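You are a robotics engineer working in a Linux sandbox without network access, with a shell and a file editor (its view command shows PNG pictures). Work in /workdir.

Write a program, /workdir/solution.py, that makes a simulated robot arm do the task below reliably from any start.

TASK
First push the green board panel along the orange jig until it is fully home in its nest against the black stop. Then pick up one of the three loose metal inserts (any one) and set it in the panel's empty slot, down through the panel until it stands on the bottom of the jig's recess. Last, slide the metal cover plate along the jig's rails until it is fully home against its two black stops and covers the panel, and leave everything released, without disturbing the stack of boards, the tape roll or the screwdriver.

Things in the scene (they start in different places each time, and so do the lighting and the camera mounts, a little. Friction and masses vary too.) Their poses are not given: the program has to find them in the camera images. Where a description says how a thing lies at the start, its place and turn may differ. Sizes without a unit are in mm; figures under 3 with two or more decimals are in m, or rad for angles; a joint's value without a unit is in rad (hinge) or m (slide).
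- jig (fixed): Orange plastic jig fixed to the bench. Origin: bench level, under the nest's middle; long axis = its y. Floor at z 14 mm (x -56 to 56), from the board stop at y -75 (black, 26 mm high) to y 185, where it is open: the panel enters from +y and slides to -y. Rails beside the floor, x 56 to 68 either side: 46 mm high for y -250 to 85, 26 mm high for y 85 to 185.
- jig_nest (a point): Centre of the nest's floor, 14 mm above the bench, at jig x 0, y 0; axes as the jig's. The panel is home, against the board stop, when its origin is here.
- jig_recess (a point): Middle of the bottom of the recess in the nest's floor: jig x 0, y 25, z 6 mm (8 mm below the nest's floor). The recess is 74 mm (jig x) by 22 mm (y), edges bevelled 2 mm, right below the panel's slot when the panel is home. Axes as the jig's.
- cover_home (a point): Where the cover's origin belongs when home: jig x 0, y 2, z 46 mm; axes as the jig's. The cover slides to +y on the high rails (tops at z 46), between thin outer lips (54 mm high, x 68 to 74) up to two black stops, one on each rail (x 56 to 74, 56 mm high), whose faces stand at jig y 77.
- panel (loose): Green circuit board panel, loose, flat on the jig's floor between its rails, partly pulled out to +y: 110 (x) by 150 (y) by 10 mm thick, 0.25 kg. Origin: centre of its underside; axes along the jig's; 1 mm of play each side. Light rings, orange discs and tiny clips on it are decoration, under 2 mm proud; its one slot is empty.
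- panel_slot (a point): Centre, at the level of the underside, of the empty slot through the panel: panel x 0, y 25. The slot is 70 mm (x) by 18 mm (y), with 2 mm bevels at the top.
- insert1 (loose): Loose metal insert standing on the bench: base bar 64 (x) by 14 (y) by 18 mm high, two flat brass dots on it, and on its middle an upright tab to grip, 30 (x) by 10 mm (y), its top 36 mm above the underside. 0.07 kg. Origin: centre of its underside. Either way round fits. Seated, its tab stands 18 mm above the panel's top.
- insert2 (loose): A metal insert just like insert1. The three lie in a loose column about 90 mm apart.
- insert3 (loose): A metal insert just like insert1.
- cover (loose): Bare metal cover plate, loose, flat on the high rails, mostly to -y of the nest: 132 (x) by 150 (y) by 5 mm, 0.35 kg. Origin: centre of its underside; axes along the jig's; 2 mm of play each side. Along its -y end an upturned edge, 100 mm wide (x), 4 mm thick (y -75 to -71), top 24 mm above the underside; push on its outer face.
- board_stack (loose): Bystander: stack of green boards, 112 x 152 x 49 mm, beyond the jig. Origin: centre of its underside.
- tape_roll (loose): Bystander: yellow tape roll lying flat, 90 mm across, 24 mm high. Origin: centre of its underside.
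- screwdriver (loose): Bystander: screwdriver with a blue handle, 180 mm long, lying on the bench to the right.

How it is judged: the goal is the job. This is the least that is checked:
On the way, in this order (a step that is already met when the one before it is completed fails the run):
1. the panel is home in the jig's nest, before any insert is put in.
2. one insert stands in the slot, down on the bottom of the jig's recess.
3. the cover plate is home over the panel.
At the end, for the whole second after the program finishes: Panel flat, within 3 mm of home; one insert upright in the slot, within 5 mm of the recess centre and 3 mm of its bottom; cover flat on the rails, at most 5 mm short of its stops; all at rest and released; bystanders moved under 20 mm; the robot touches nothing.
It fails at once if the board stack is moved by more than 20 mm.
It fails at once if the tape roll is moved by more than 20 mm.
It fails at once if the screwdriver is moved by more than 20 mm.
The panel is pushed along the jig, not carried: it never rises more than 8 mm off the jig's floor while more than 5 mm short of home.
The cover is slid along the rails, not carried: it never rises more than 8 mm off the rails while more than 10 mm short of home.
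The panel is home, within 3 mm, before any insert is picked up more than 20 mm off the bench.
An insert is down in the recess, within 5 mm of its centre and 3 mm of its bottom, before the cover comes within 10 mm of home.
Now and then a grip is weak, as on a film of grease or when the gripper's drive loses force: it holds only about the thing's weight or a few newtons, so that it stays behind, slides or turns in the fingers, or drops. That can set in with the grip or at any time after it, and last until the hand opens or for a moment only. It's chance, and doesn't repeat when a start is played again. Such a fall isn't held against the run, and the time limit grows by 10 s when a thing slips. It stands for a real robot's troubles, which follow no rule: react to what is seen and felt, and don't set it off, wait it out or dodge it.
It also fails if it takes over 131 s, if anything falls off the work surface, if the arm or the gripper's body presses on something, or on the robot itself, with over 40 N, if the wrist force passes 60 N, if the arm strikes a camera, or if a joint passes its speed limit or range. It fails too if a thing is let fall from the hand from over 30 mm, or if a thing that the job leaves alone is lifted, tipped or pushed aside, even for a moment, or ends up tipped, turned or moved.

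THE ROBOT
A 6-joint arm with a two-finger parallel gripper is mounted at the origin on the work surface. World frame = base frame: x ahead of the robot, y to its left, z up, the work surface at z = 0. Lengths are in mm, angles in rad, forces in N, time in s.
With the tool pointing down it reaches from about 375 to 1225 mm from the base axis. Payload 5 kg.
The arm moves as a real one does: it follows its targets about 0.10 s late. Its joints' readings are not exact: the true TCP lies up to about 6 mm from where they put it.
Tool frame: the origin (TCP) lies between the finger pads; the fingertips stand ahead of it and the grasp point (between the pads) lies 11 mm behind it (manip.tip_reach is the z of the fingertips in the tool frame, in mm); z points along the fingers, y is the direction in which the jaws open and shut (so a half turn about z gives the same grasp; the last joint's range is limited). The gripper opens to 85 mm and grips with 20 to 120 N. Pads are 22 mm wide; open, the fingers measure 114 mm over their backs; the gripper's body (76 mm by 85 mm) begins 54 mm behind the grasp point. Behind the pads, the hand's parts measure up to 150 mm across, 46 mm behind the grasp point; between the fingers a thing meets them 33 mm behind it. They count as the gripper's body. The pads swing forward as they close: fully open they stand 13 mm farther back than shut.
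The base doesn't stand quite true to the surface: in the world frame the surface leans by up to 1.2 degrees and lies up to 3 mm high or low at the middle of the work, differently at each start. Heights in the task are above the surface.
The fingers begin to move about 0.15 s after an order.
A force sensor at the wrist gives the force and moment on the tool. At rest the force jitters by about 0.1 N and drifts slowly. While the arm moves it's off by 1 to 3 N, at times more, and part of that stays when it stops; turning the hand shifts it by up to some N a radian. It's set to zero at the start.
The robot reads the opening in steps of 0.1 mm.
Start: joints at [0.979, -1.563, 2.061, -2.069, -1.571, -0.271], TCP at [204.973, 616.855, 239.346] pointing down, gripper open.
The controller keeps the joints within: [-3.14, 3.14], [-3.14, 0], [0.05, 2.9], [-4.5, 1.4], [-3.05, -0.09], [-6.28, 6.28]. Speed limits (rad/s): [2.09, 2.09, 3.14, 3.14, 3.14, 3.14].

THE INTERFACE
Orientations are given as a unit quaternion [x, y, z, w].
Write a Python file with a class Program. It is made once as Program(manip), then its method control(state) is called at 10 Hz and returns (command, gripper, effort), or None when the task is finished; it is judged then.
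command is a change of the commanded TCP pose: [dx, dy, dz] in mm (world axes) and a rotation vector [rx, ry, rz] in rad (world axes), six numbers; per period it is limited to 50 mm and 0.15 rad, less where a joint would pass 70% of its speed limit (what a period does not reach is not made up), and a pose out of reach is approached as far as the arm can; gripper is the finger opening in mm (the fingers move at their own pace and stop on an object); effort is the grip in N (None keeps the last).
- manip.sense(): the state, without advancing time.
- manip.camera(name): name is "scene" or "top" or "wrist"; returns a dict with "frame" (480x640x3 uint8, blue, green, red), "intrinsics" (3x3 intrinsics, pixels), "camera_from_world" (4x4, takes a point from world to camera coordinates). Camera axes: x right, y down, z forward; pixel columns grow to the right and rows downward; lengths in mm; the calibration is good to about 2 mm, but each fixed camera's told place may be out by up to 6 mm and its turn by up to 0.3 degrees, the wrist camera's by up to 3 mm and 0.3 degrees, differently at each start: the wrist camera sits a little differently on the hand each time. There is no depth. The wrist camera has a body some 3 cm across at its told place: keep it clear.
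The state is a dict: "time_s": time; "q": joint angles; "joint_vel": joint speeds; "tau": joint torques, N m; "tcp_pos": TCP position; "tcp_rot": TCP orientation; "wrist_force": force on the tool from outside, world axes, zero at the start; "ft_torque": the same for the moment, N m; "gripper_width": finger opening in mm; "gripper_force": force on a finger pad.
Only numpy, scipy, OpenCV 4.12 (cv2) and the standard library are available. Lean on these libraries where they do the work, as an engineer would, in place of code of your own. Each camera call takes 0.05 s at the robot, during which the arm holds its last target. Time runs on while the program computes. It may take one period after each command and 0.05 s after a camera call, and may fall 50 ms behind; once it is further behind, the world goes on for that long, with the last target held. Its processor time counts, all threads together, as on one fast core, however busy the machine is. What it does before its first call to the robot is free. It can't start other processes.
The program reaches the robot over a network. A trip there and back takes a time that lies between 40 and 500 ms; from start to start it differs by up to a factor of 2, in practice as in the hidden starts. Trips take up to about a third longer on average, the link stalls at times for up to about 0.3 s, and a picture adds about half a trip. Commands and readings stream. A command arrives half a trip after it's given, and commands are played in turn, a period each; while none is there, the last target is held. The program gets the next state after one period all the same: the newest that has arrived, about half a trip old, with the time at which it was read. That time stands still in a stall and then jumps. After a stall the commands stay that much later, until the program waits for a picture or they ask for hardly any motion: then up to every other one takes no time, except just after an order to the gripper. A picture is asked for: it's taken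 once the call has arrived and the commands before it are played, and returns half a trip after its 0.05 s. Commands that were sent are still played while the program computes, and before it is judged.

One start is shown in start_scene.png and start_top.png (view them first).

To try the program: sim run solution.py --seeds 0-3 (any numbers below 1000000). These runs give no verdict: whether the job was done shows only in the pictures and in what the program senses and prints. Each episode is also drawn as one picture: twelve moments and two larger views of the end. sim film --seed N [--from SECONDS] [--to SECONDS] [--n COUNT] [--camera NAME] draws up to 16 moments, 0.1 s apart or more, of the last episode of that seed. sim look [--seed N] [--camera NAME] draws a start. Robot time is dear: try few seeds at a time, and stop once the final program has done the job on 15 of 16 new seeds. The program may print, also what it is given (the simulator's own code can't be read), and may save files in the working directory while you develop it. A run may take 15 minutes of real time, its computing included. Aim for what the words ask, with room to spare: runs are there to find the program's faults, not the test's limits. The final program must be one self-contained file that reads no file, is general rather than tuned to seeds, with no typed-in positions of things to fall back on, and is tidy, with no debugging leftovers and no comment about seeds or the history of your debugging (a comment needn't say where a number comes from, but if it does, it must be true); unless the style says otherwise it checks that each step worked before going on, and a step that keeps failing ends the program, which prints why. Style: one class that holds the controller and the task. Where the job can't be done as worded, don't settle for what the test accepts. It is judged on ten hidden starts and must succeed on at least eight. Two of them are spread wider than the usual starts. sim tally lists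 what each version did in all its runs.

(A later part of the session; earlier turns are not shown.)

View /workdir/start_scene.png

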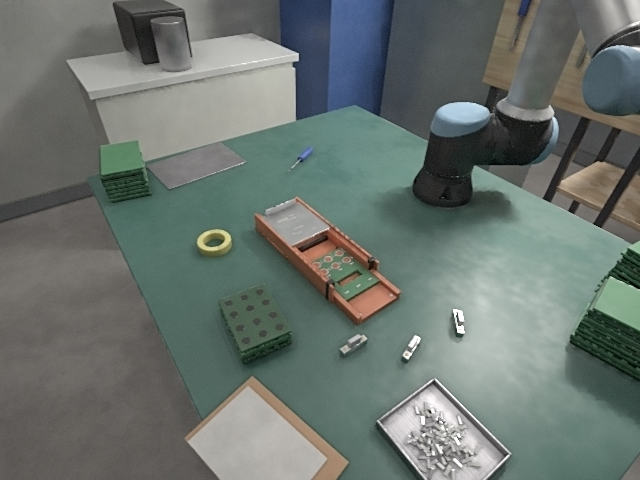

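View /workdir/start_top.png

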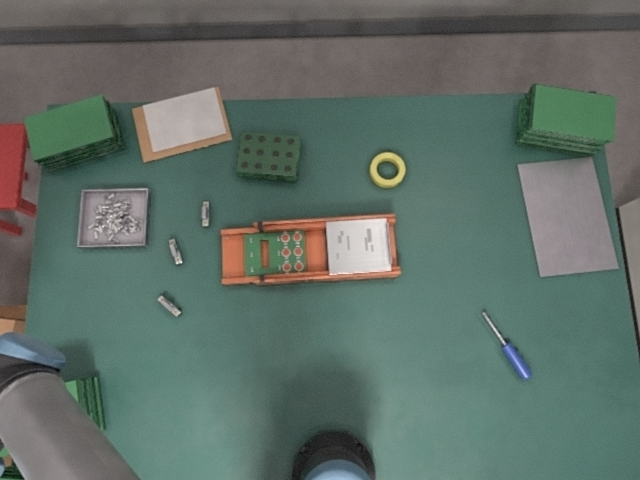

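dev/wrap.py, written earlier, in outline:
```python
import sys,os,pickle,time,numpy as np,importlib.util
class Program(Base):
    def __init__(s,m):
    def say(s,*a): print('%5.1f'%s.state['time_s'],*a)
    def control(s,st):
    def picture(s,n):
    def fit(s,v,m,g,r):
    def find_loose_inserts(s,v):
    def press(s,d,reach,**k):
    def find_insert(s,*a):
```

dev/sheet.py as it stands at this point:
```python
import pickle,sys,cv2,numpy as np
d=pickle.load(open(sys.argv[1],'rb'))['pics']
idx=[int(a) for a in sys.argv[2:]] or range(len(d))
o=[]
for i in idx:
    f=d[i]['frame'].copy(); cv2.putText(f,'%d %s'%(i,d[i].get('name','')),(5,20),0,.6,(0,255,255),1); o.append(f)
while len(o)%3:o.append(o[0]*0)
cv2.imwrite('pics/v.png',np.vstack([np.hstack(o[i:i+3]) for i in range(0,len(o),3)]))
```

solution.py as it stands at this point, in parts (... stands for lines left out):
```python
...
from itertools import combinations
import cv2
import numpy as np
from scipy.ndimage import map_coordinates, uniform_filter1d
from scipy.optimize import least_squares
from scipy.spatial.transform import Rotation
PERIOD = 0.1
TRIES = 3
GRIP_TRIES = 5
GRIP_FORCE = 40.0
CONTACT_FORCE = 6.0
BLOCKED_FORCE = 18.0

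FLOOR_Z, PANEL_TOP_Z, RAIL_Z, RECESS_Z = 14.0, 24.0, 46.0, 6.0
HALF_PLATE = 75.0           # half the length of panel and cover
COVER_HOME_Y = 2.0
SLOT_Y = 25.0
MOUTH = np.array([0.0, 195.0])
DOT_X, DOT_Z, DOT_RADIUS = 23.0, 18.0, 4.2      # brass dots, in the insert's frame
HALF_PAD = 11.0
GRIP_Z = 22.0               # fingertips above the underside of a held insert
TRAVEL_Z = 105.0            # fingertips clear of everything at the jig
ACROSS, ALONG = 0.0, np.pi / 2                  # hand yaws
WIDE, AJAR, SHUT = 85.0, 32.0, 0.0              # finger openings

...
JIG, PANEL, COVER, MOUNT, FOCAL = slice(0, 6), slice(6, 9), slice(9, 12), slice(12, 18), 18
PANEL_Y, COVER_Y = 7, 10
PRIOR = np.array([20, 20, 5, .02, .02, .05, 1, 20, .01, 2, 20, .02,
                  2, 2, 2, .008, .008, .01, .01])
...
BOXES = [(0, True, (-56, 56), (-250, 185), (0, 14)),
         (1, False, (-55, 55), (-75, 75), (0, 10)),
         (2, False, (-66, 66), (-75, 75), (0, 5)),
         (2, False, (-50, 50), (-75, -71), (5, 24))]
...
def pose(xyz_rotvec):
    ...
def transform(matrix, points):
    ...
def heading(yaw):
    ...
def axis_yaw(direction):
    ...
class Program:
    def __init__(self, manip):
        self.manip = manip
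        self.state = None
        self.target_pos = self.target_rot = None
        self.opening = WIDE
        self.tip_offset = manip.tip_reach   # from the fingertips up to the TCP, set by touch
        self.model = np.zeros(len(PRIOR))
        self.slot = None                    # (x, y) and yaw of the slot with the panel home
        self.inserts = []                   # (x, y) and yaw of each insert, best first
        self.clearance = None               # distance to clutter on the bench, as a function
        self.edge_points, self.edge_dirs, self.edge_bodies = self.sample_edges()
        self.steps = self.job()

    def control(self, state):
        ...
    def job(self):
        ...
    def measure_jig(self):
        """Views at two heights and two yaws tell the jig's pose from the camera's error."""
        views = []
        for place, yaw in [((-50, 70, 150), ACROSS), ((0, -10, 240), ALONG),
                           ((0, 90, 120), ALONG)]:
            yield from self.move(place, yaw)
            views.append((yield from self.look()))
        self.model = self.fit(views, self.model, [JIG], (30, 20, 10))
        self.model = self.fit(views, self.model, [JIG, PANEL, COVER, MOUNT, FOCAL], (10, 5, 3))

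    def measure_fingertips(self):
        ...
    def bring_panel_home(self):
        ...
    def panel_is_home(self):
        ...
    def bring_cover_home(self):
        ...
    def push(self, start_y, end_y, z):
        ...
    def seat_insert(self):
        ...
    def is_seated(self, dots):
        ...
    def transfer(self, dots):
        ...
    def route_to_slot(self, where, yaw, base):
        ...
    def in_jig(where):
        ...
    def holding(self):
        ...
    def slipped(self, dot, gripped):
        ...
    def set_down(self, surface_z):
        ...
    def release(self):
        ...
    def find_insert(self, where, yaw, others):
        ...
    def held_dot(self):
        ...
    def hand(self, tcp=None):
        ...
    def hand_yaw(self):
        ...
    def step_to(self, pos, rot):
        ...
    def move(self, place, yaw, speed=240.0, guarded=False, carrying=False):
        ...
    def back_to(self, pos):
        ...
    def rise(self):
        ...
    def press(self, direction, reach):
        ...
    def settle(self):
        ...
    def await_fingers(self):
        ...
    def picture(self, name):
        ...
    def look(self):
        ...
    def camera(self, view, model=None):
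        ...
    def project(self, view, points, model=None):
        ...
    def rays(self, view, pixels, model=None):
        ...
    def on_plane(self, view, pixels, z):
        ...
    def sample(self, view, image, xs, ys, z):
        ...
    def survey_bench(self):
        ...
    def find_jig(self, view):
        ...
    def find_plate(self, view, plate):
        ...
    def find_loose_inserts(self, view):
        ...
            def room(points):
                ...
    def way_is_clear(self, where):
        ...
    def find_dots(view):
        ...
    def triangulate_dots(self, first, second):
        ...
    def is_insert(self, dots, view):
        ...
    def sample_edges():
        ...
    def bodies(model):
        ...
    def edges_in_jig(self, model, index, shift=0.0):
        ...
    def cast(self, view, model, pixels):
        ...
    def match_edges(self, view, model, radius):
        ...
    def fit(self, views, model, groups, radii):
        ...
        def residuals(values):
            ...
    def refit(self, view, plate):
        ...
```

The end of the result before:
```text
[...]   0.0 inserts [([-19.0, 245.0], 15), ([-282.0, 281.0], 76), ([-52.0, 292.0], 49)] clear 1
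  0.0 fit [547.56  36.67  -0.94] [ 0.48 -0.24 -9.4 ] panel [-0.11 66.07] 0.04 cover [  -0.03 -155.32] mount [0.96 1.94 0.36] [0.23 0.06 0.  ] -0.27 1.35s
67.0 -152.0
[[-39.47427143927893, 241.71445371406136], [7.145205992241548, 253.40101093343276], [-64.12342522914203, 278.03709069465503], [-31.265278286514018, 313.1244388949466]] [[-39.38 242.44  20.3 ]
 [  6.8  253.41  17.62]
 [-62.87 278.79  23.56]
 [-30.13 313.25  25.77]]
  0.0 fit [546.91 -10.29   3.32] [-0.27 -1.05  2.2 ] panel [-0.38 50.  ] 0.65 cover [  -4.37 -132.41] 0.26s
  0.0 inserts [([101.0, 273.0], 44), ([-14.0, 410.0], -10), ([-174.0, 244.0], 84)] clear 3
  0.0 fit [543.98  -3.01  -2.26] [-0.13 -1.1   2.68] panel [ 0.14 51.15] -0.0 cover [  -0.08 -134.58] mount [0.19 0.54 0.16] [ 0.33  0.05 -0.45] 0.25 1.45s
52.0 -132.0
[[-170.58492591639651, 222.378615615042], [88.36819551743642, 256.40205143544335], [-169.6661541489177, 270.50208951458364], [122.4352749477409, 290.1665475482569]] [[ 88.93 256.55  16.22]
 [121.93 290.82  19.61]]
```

```bash
cd /workdir; cat > dev/off2.py <<'E'
import sys,pickle,cv2,numpy as np,functools
sys.path.insert(0,'/workdir/dev'); import wrap
from scipy.optimize import least_squares as L
class M:
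    tip_reach=8.
    def camera(s,n): return s.v
for k in range(4):
  V=pickle.load(open('data/sv%d.pkl'%k,'rb'))['pics']; m=M(); p=wrap.Program(m); p.state={'time_s':0}
  say=p.say; p.say=lambda *a:0; m.v=V[0]; p.survey_bench(); m0=p.model.copy(); p.say=say
  for nf,idx in ((10,(3,4,7)),(60,(3,4,7)),(60,(2,3,4,7,9))):
    def LL(*a,**k):
        k['max_nfev']=nf; r=L(*a,**k); return r
    wrap.sol.least_squares=LL
    W=[]
    for i in idx: m.v=V[i]; W.append(p.picture('wrist'))
    p.model=p.fit(W,m0,[wrap.sol.JIG],(30,20,10)); p.model=p.fit(W,p.model,[slice(0,6),slice(6,9),slice(9,12),slice(12,18),18],(10,5,3))
  print()
E
OMP_NUM_THREADS=1 python3 dev/off2.py
```

```text
  0.0 fit [507.78 -22.1    1.99] [  0.4    0.01 -11.45] panel [ 0.02 75.3 ] -0.07 cover [   0.03 -142.94] mount [1.48 1.19 0.5 ] [ 0.14 -0.09 -0.41] 0.07 0.26s
  0.0 fit [507.77 -22.07   2.  ] [  0.39   0.01 -11.47] panel [ 0.02 75.28] -0.06 cover [   0.03 -142.96] mount [1.42 1.22 0.5 ] [ 0.14 -0.08 -0.42] 0.07 0.39s
  0.0 fit [507.47 -21.94   0.98] [  0.68  -0.   -11.78] panel [-0.08 75.4 ] -0.01 cover [   0.15 -142.82] mount [0.42 0.79 0.46] [-0.    0.17 -0.67] 0.38 0.65s

  0.0 fit [624.48  32.86  -2.44] [-0.2   1.   12.06] panel [ 0.14 50.92] -0.07 cover [  -0.18 -142.8 ] mount [-1.39  0.48  0.28] [ 0.03 -0.01 -0.36] 0.14 0.26s
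  0.0 fit [624.46  32.87  -2.36] [-0.19  0.99 12.05] panel [ 0.14 50.92] -0.08 cover [  -0.16 -142.81] mount [-1.47  0.38  0.25] [ 0.01  0.01 -0.37] 0.09 0.31s
  0.0 fit [624.16  32.88  -2.84] [ 0.05  0.89 11.73] panel [ 0.04 50.99] -0.05 cover [   0.13 -142.61] mount [-2.61 -0.18  0.2 ] [-0.14  0.29 -0.63] 0.24 0.44s

  0.0 fit [547.56  36.67  -0.94] [ 0.48 -0.24 -9.4 ] panel [-0.11 66.07] 0.04 cover [  -0.03 -155.32] mount [0.96 1.94 0.36] [0.23 0.06 0.  ] -0.27 0.30s
  0.0 fit [547.54  36.69  -0.95] [ 0.49 -0.24 -9.42] panel [-0.12 66.06] 0.03 cover [  -0.03 -155.3 ] mount [0.88 1.93 0.35] [ 0.23  0.08 -0.01] -0.27 0.39s
  0.0 fit [547.11  36.96  -3.26] [ 0.92 -0.26 -9.89] panel [-0.09 66.21] 0.04 cover [  -0.02 -155.4 ] mount [-0.72  1.7   0.54] [ 0.05  0.47 -0.39] 0.52 0.50s

  0.0 fit [543.98  -3.01  -2.26] [-0.13 -1.1   2.68] panel [ 0.14 51.15] -0.0 cover [  -0.08 -134.58] mount [0.19 0.54 0.16] [ 0.33  0.05 -0.45] 0.25 0.34s
  0.0 fit [543.98  -2.96  -1.9 ] [-0.16 -1.11  2.68] panel [ 0.13 51.08] 0.01 cover [   0.65 -134.61] mount [0.19 0.3  0.04] [ 0.3   0.04 -0.44] 0.08 0.48s
  0.0 fit [543.85  -3.27  -2.89] [ 0.35 -1.3   2.49] panel [ 0.09 51.58] -0.04 cover [   0.02 -134.05] mount [-0.37 -1.02 -0.21] [-0.03  0.21 -0.59] 0.28 0.68s
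```

```bash
cd /workdir; python3 - <<'E'
s=open('solution.py').read()
s=s.replace("""[((-50, 70, 150), ACROSS), ((0, -10, 240), ALONG),
                           ((0, 90, 120), ALONG)]""","""[((0, 170, 230), ALONG), ((0, -90, 200), ALONG),
                           ((0, 50, 150), ACROSS), ((0, 90, 110), ALONG)]""")
s=s.replace("DOT_X, DOT_Z, DOT_RADIUS = 23.0, 18.0, 4.2      #","DOT_X, DOT_Z = 24.0, 18.0   #")
s=s.replace("        self.clearance = None               # distance to clutter on the bench, as a function\n","        self.clear_starts = []              # those with nothing tall on the way to the jig\n")
open('solution.py','w').write(s)
E
sim run dev/wrap.py --seeds 0-1
```

```text
seed 0: ran (78.01 s, 0.41 s of it while the program computed)
  peaks (forces smoothed over 0.04 s; joint_speed as a share of its limit): {'wrist_N': 47.51, 'joint_speed': 0.5}
  printed:
      0.0 fit [512.85 -24.03   9.67] [  0.22   1.18 -12.48] panel [-1.2  73.53] 0.7 cover [  -3.66 -140.76] 0.11s
      0.0 inserts [([84.0, 250.0], -81), ([-137.0, 247.0], 72), ([-152.0, 343.0], 81)] clear 2
     13.4 fit [507.49 -22.03   0.05] [  0.75  -0.04 -11.79] panel [-0.16 75.59] 0.12 cover [  -0.07 -141.7 ] mount [0.17 1.22 0.53] [ 0.04  0.2  -0.67] 0.74 0.34s
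     18.2 press (0, 0, -1) from [  0.   145.59  30.  ] -> [  0.07 145.6   26.04]
     26.9 press (0, np.float64(-1.0), 0) from [-0. 90. 18.] -> [-0.07 85.64 18.01]
     30.6 fit [507.63 -22.95   0.5 ] [  0.96   0.14 -11.75] panel [0.51 0.67] -0.04 cover [  -0.07 -141.7 ] 0.10s
     35.2 dots (array([ 85.91, 253.88,  17.29]), array([17.29, 17.28]), 48.02, np.float64(-83.5)) slot [ 0.92 24.73]
     40.0 held [23.73 -0.54] 8.9 41.2
     41.8 held [23.81 -0.72] 8.9 41.0
     46.9 held [23.68 -0.78] 8.9 40.9
     55.0 press (0, 0, -1) from [ 1.24 25.51 48.  ] -> [ 1.43 25.49 27.56]
     59.7 dots (array([ 1.9 , 25.26, 23.57]), array([23.67, 23.47]), 48.01, np.float64(-0.6)) slot [ 0.92 24.73]
     73.6 press (0, np.float64(1.0), 0) from [ -0. -88.  49.] -> [  0.11 -83.3   49.12]
     76.0 fit [507.86 -20.02  -0.06] [  0.75   0.17 -11.83] panel [0.51 0.67] -0.04 cover [0.3  0.05] 0.06s
    Done: panel home, insert seated, cover home.
    log 5359
seed 1: ran (70.15 s, 0.53 s of it while the program computed)
  peaks (forces smoothed over 0.04 s; joint_speed as a share of its limit): {'wrist_N': 28.75, 'joint_speed': 0.45}
  printed:
      0.0 fit [620.37  38.53   1.73] [-0.15  2.12 11.26] panel [-0.57 49.38] 0.9 cover [  -3.57 -140.08] 0.08s
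      0.0 inserts [([5.0, 246.0], 35), ([-43.0, 297.0], 5), ([11.0, 348.0], 55)] clear 1
     12.6 fit [624.38  32.77  -3.14] [ 0.13  0.81 11.72] panel [-0.02 51.02] 0.02 cover [   0.49 -141.75] mount [-3.09 -0.07  0.11] [-0.12  0.33 -0.62] 0.28 0.49s
     17.0 press (0, 0, -1) from [  0.   121.02  30.  ] -> [  0.11 120.99  25.6 ]
     24.1 press (0, np.float64(-1.0), 0) from [-0. 90. 18.] -> [-0.07 85.62 17.97]
     27.7 fit [624.85  32.2   -2.52] [ 0.1   0.97 11.83] panel [0.35 0.27] -0.1 cover [   0.49 -141.75] 0.10s
     31.1 dots (array([  8.  , 249.06,  17.8 ]), array([17.95, 17.65]), 47.95, np.float64(35.1)) slot [ 0.76 24.63]
     35.6 held [23.66 -0.73] 8.8 41.2
     37.2 held [23.59 -0.62] 8.8 40.9
     41.2 held [23.59 -0.65] 8.8 40.9
     48.2 press (0, 0, -1) from [ 1.16 25.28 48.  ] -> [ 1.38 25.19 28.14]
     52.6 dots (array([ 1.46, 25.13, 24.01]), array([24.27, 23.75]), 47.96, np.float64(-0.7)) slot [ 0.76 24.63]
     65.9 press (0, np.float64(1.0), 0) from [  0. -88.  49.] -> [  0.08 -83.41  49.16]
     68.2 fit [623.99  34.66  -3.18] [ 0.18  1.02 11.72] panel [0.35 0.27] -0.1 cover [0.45 0.14] 0.09s
    Done: panel home, insert seated, cover home.
    log 5360
seed 0 drawn, picture: /workdir/pics/film_8_0.png
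seed 1 drawn, picture: /workdir/pics/film_8_1.png
2 run
```

View /workdir/pics/film_8_0.png

```bash
cd /workdir; cat > dev/force.py <<'E'
import pickle,sys,numpy as np
np.set_printoptions(precision=2,suppress=True,linewidth=200)
L=pickle.load(open('data/run_%s.pkl'%sys.argv[1],'rb'))['log']
for a in sys.argv[2:]:
    t=float(a); print('--')
    for st,c,w in L:
        if t-1.0<st['time_s']<t+.9: print('%.2f'%st['time_s'],st['tcp_pos'],c-st['tcp_pos'],st['wrist_force'],round(st['gripper_width'],1))
E
python3 dev/force.py 5359 18.2 26.9 55.0 73.6; python3 dev/sheet.py data/run_5359.pkl 5 6 7 8 9 10 11 12 13
```

View /workdir/pics/v.png

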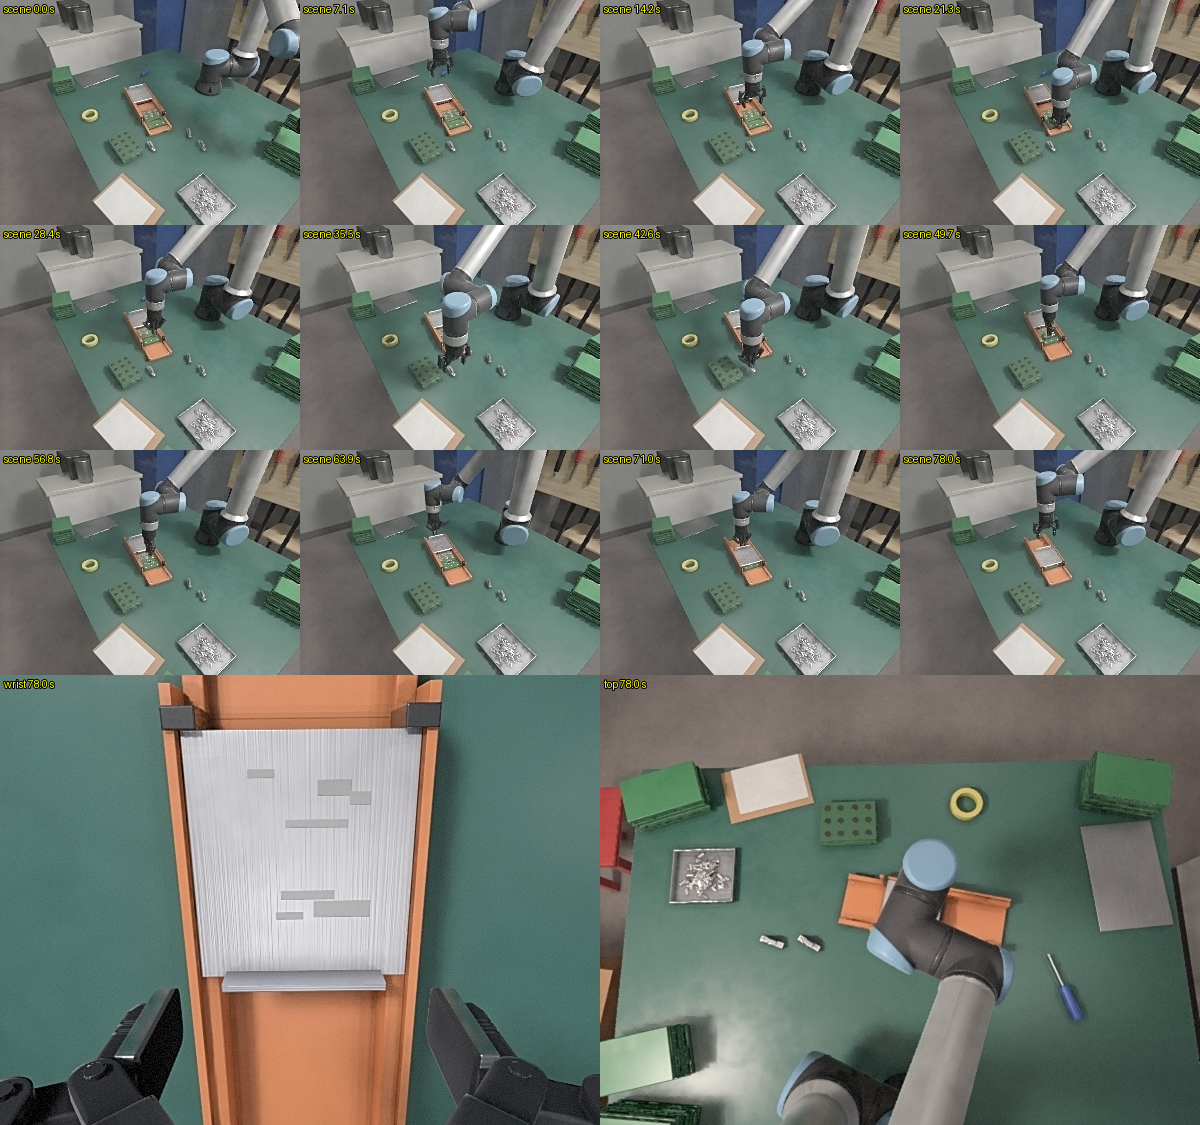

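```text
--
17.26 [537.16 120.    38.71] [ 0.    0.02 -2.  ] [-1.07  0.28  0.17] 0.0
17.41 [537.15 120.01  38.11] [ 0.01  0.02 -1.8 ] [-0.87  0.11 -0.28] 0.0
17.48 [537.15 120.01  37.9 ] [ 0.01  0.03 -1.99] [-1.1   0.05 -0.33] 0.0
17.58 [537.15 120.02  37.62] [ 0.01  0.02 -2.  ] [-1.26 -0.   -0.19] 0.0
17.71 [537.15 120.02  37.25] [ 0.    0.02 -2.  ] [-1.6  -0.15 -0.33] 0.0
17.82 [537.16 120.02  36.85] [ 0.    0.02 -2.  ] [-1.1   0.05 -0.11] 0.0
17.93 [537.16 120.03  36.46] [ 0.    0.02 -2.  ] [-1.31  0.4  -0.14] 0.0
18.00 [537.16 120.04  36.17] [ 0.    0.01 -2.  ] [-1.21  0.43  0.04] 0.0
18.07 [537.23 120.03  35.99] [0. 0. 0.] [-3.05  0.49  6.76] 0.0
18.23 [537.68 119.98  35.87] [-0.47  0.02  2.2 ] [-5.78 -0.32 17.06] -0.0
18.31 [537.96 119.96  35.79] [-0.79 -0.    6.12] [-7.18 -0.28 23.8 ] -0.0
18.38 [538.14 119.94  35.72] [-1.   -0.01  8.26] [-11.1    0.03  31.76] -0.0
18.52 [538.28 119.93  35.6 ] [-0.37  3.67  8.43] [-18.73  -0.27  46.08] -0.0
18.62 [537.89 119.97  36.06] [ 1.7  11.7   8.09] [-0.92  0.2   0.23] 0.0
18.73 [537.23 120.    37.37] [ 4.05 19.75  6.88] [-1.35  0.33 -0.44] 0.0
18.79 [537.15 119.97  39.12] [ 4.89 23.45  5.18] [-0.92  0.33 -0.01] 0.0
18.93 [537.22 120.14  43.09] [ 4.83 23.29  0.21] [-0.81 -0.28 -0.08] 0.0
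19.00 [537.53 121.42  43.83] [ 4.52 22.03 -1.53] [-1.31 -0.95 -0.03] 0.0
--
26.02 [525.46  63.78  29.28] [-0.37 -1.54 -0.06] [-1.15  1.09  1.29] 0.0
26.11 [525.41  63.56  29.27] [-0.4  -1.72 -0.06] [-0.86  0.97  1.52] 0.0
26.21 [525.33  63.17  29.26] [-0.4  -1.72 -0.06] [-1.14  0.89  1.04] 0.0
26.29 [525.26  62.84  29.26] [-0.41 -1.78 -0.06] [-1.14  1.11  0.79] 0.0
26.42 [525.21  62.6   29.26] [-0.45 -1.92 -0.07] [-1.08  0.91  0.99] 0.0
26.50 [525.15  62.32  29.25] [-0.45 -1.95 -0.07] [-1.34  1.06  1.25] 0.0
26.62 [525.04  61.91  29.24] [-0.42 -1.93 -0.06] [-1.39  3.32  1.68] -0.0
26.70 [524.94  61.71  29.22] [-0.37 -1.97 -0.04] [-1.85  4.96  2.3 ] -0.0
26.80 [524.85  61.44  29.21] [0. 0. 0.] [-1.37  7.95  2.65] -0.0
26.88 [524.82  61.33  29.22] [0.65 3.05 0.03] [-0.52 11.56  2.93] -0.0
26.92 [524.8   61.27  29.22] [1.28 6.04 0.08] [-0.02 13.29  2.85] -0.0
27.13 [524.71  61.02  29.22] [1.36 6.26 3.05] [ 2.29 21.75  2.84] -0.0
27.23 [524.7   60.97  29.23] [ 1.36  6.2  11.04] [ 2.49 23.36  2.82] -0.0
27.32 [524.7   61.04  29.22] [ 1.34  5.98 22.62] [ 2.52 22.54  2.69] -0.0
27.39 [524.76  61.39  29.23] [ 1.25  5.45 36.33] [ 0.07 12.33  2.19] -0.0
27.47 [524.94  62.11  29.24] [ 1.04  4.55 50.77] [-1.34  0.11  0.42] 0.0
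27.55 [525.4   64.1   29.26] [ 0.54  2.38 64.47] [-1.13  0.46 -0.18] 0.0
27.73 [525.93  67.16  31.41] [-0.01 -0.83 73.89] [-1.5   0.44 -1.2 ] 0.0
--
54.11 [513.78   2.18  40.77] [ 0.06 -0.   -1.89] [ 7.09 -9.21 -0.62] 8.9
54.22 [513.79   2.18  40.47] [ 0.05  0.01 -1.99] [ 7.11 -9.   -0.65] 8.9
54.31 [513.78   2.19  40.2 ] [ 0.06  0.   -2.  ] [ 6.95 -9.11 -0.13] 8.9
54.41 [513.78   2.19  39.85] [ 0.05  0.01 -2.  ] [ 6.87 -8.93 -0.25] 8.9
54.44 [513.79   2.19  39.72] [ 0.05  0.   -2.  ] [ 7.3  -8.69 -0.35] 8.9
54.58 [513.79   2.2   39.19] [ 0.05  0.   -1.87] [ 6.87 -9.02 -0.11] 8.9
54.69 [513.79   2.21  38.72] [ 0.05  0.   -1.8 ] [ 6.9  -8.78 -0.61] 8.9
54.82 [513.79   2.21  38.29] [ 0.06  0.   -1.77] [ 7.08 -8.98 -0.41] 8.9
54.89 [513.79   2.21  38.05] [ 0.05 -0.   -1.64] [ 7.04 -8.91  0.29] 8.9
55.00 [514.01   2.14  37.98] [0. 0. 0.] [ 4.98 -8.25  7.11] 8.9
55.05 [514.11   2.11  37.95] [-0.09  0.03  0.03] [ 3.77 -8.16 10.18] 8.9
55.14 [514.38   2.01  37.88] [-0.37  0.12  0.1 ] [ 2.46 -7.93 18.4 ] 8.9
55.29 [514.92   1.84  37.77] [-0.9   0.3   0.21] [-0.54 -7.22 31.36] 8.9
55.39 [515.19   1.74  37.74] [-1.17  0.39  0.24] [-1.11 -6.65 35.6 ] 8.9
55.52 [514.73   1.89  38.01] [-0.71  0.25 -0.03] [ 7.84 -9.22  2.54] 8.9
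55.58 [514.27   2.05  38.05] [-0.26  0.09 -0.07] [ 7.05 -8.8   0.38] 8.9
55.72 [514.03   2.14  38.  ] [-0.02 -0.   -0.02] [ 6.86 -8.82  0.2 ] 22.2
55.82 [514.03   2.14  37.99] [-0.02 -0.05  3.31] [ 6.76 -8.99 -0.01] 31.9
--
72.63 [ 489.78 -106.9    57.94] [0.42 1.86 0.04] [-0.89 -0.58 -0.46] 0.0
72.69 [ 489.8  -106.78   57.94] [0.44 1.95 0.05] [-1.21 -0.19 -0.56] 0.0
72.83 [ 489.89 -106.39   57.95] [0.44 1.95 0.04] [-1.21 -0.28 -0.57] 0.0
72.94 [ 489.97 -105.98   57.95] [0.43 1.93 0.04] [-1.18 -0.42 -0.65] 0.0
73.01 [ 490.03 -105.71   57.95] [0.44 1.95 0.05] [-1.04 -0.31 -0.69] 0.0
73.14 [ 490.14 -105.22   57.97] [0.41 1.85 0.04] [-0.89 -1.65 -1.37] 0.0
73.24 [ 490.22 -105.     57.99] [0.39 1.96 0.02] [-0.65 -1.81 -1.52] 0.0
73.33 [ 490.3  -104.76   58.01] [0.37 1.97 0.  ] [-0.99 -2.46 -1.44] -0.0
73.43 [ 490.4  -104.43   58.05] [ 0.34  1.97 -0.03] [-1.98 -5.49 -1.5 ] -0.0
73.53 [ 490.46 -104.35   58.11] [0. 0. 0.] [-3.48 -9.01 -1.22] -0.0
73.63 [ 490.52 -104.25   58.18] [-0.38 -1.63 -0.09] [ -5.78 -13.78  -0.51] -0.0
73.74 [ 490.59 -104.15   58.26] [-1.04 -4.55 -0.2 ] [ -7.75 -17.57  -0.25] -0.0
73.84 [ 490.63 -104.09   58.31] [-1.4  -6.14 -0.27] [ -9.41 -20.76  -0.11] -0.0
73.91 [ 490.67 -104.03   58.35] [-1.44 -6.24  2.79] [-10.63 -23.46  -0.12] -0.0
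74.03 [ 490.53 -104.44   58.28] [-1.32 -5.92 10.83] [-5.2  -8.45 -1.04] -0.0
74.15 [ 490.2  -105.57   58.1 ] [-1.01 -4.94 21.92] [-1.19  0.12  0.45] 0.0
74.23 [ 489.8  -107.46   58.07] [-0.64 -3.2  33.84] [-1.4   0.    0.01] 0.0
74.32 [ 489.46 -109.17   58.07] [-0.32 -1.63 44.77] [-1.07  0.01 -0.43] 0.0
74.38 [ 489.22 -109.9    58.67] [-0.1  -1.01 52.14] [-1.56 -0.49 -0.38] 0.0
74.38 [ 489.22 -109.9    58.67] [-0.1  -1.05 55.24] [-1.56 -0.49 -0.38] 0.0
```

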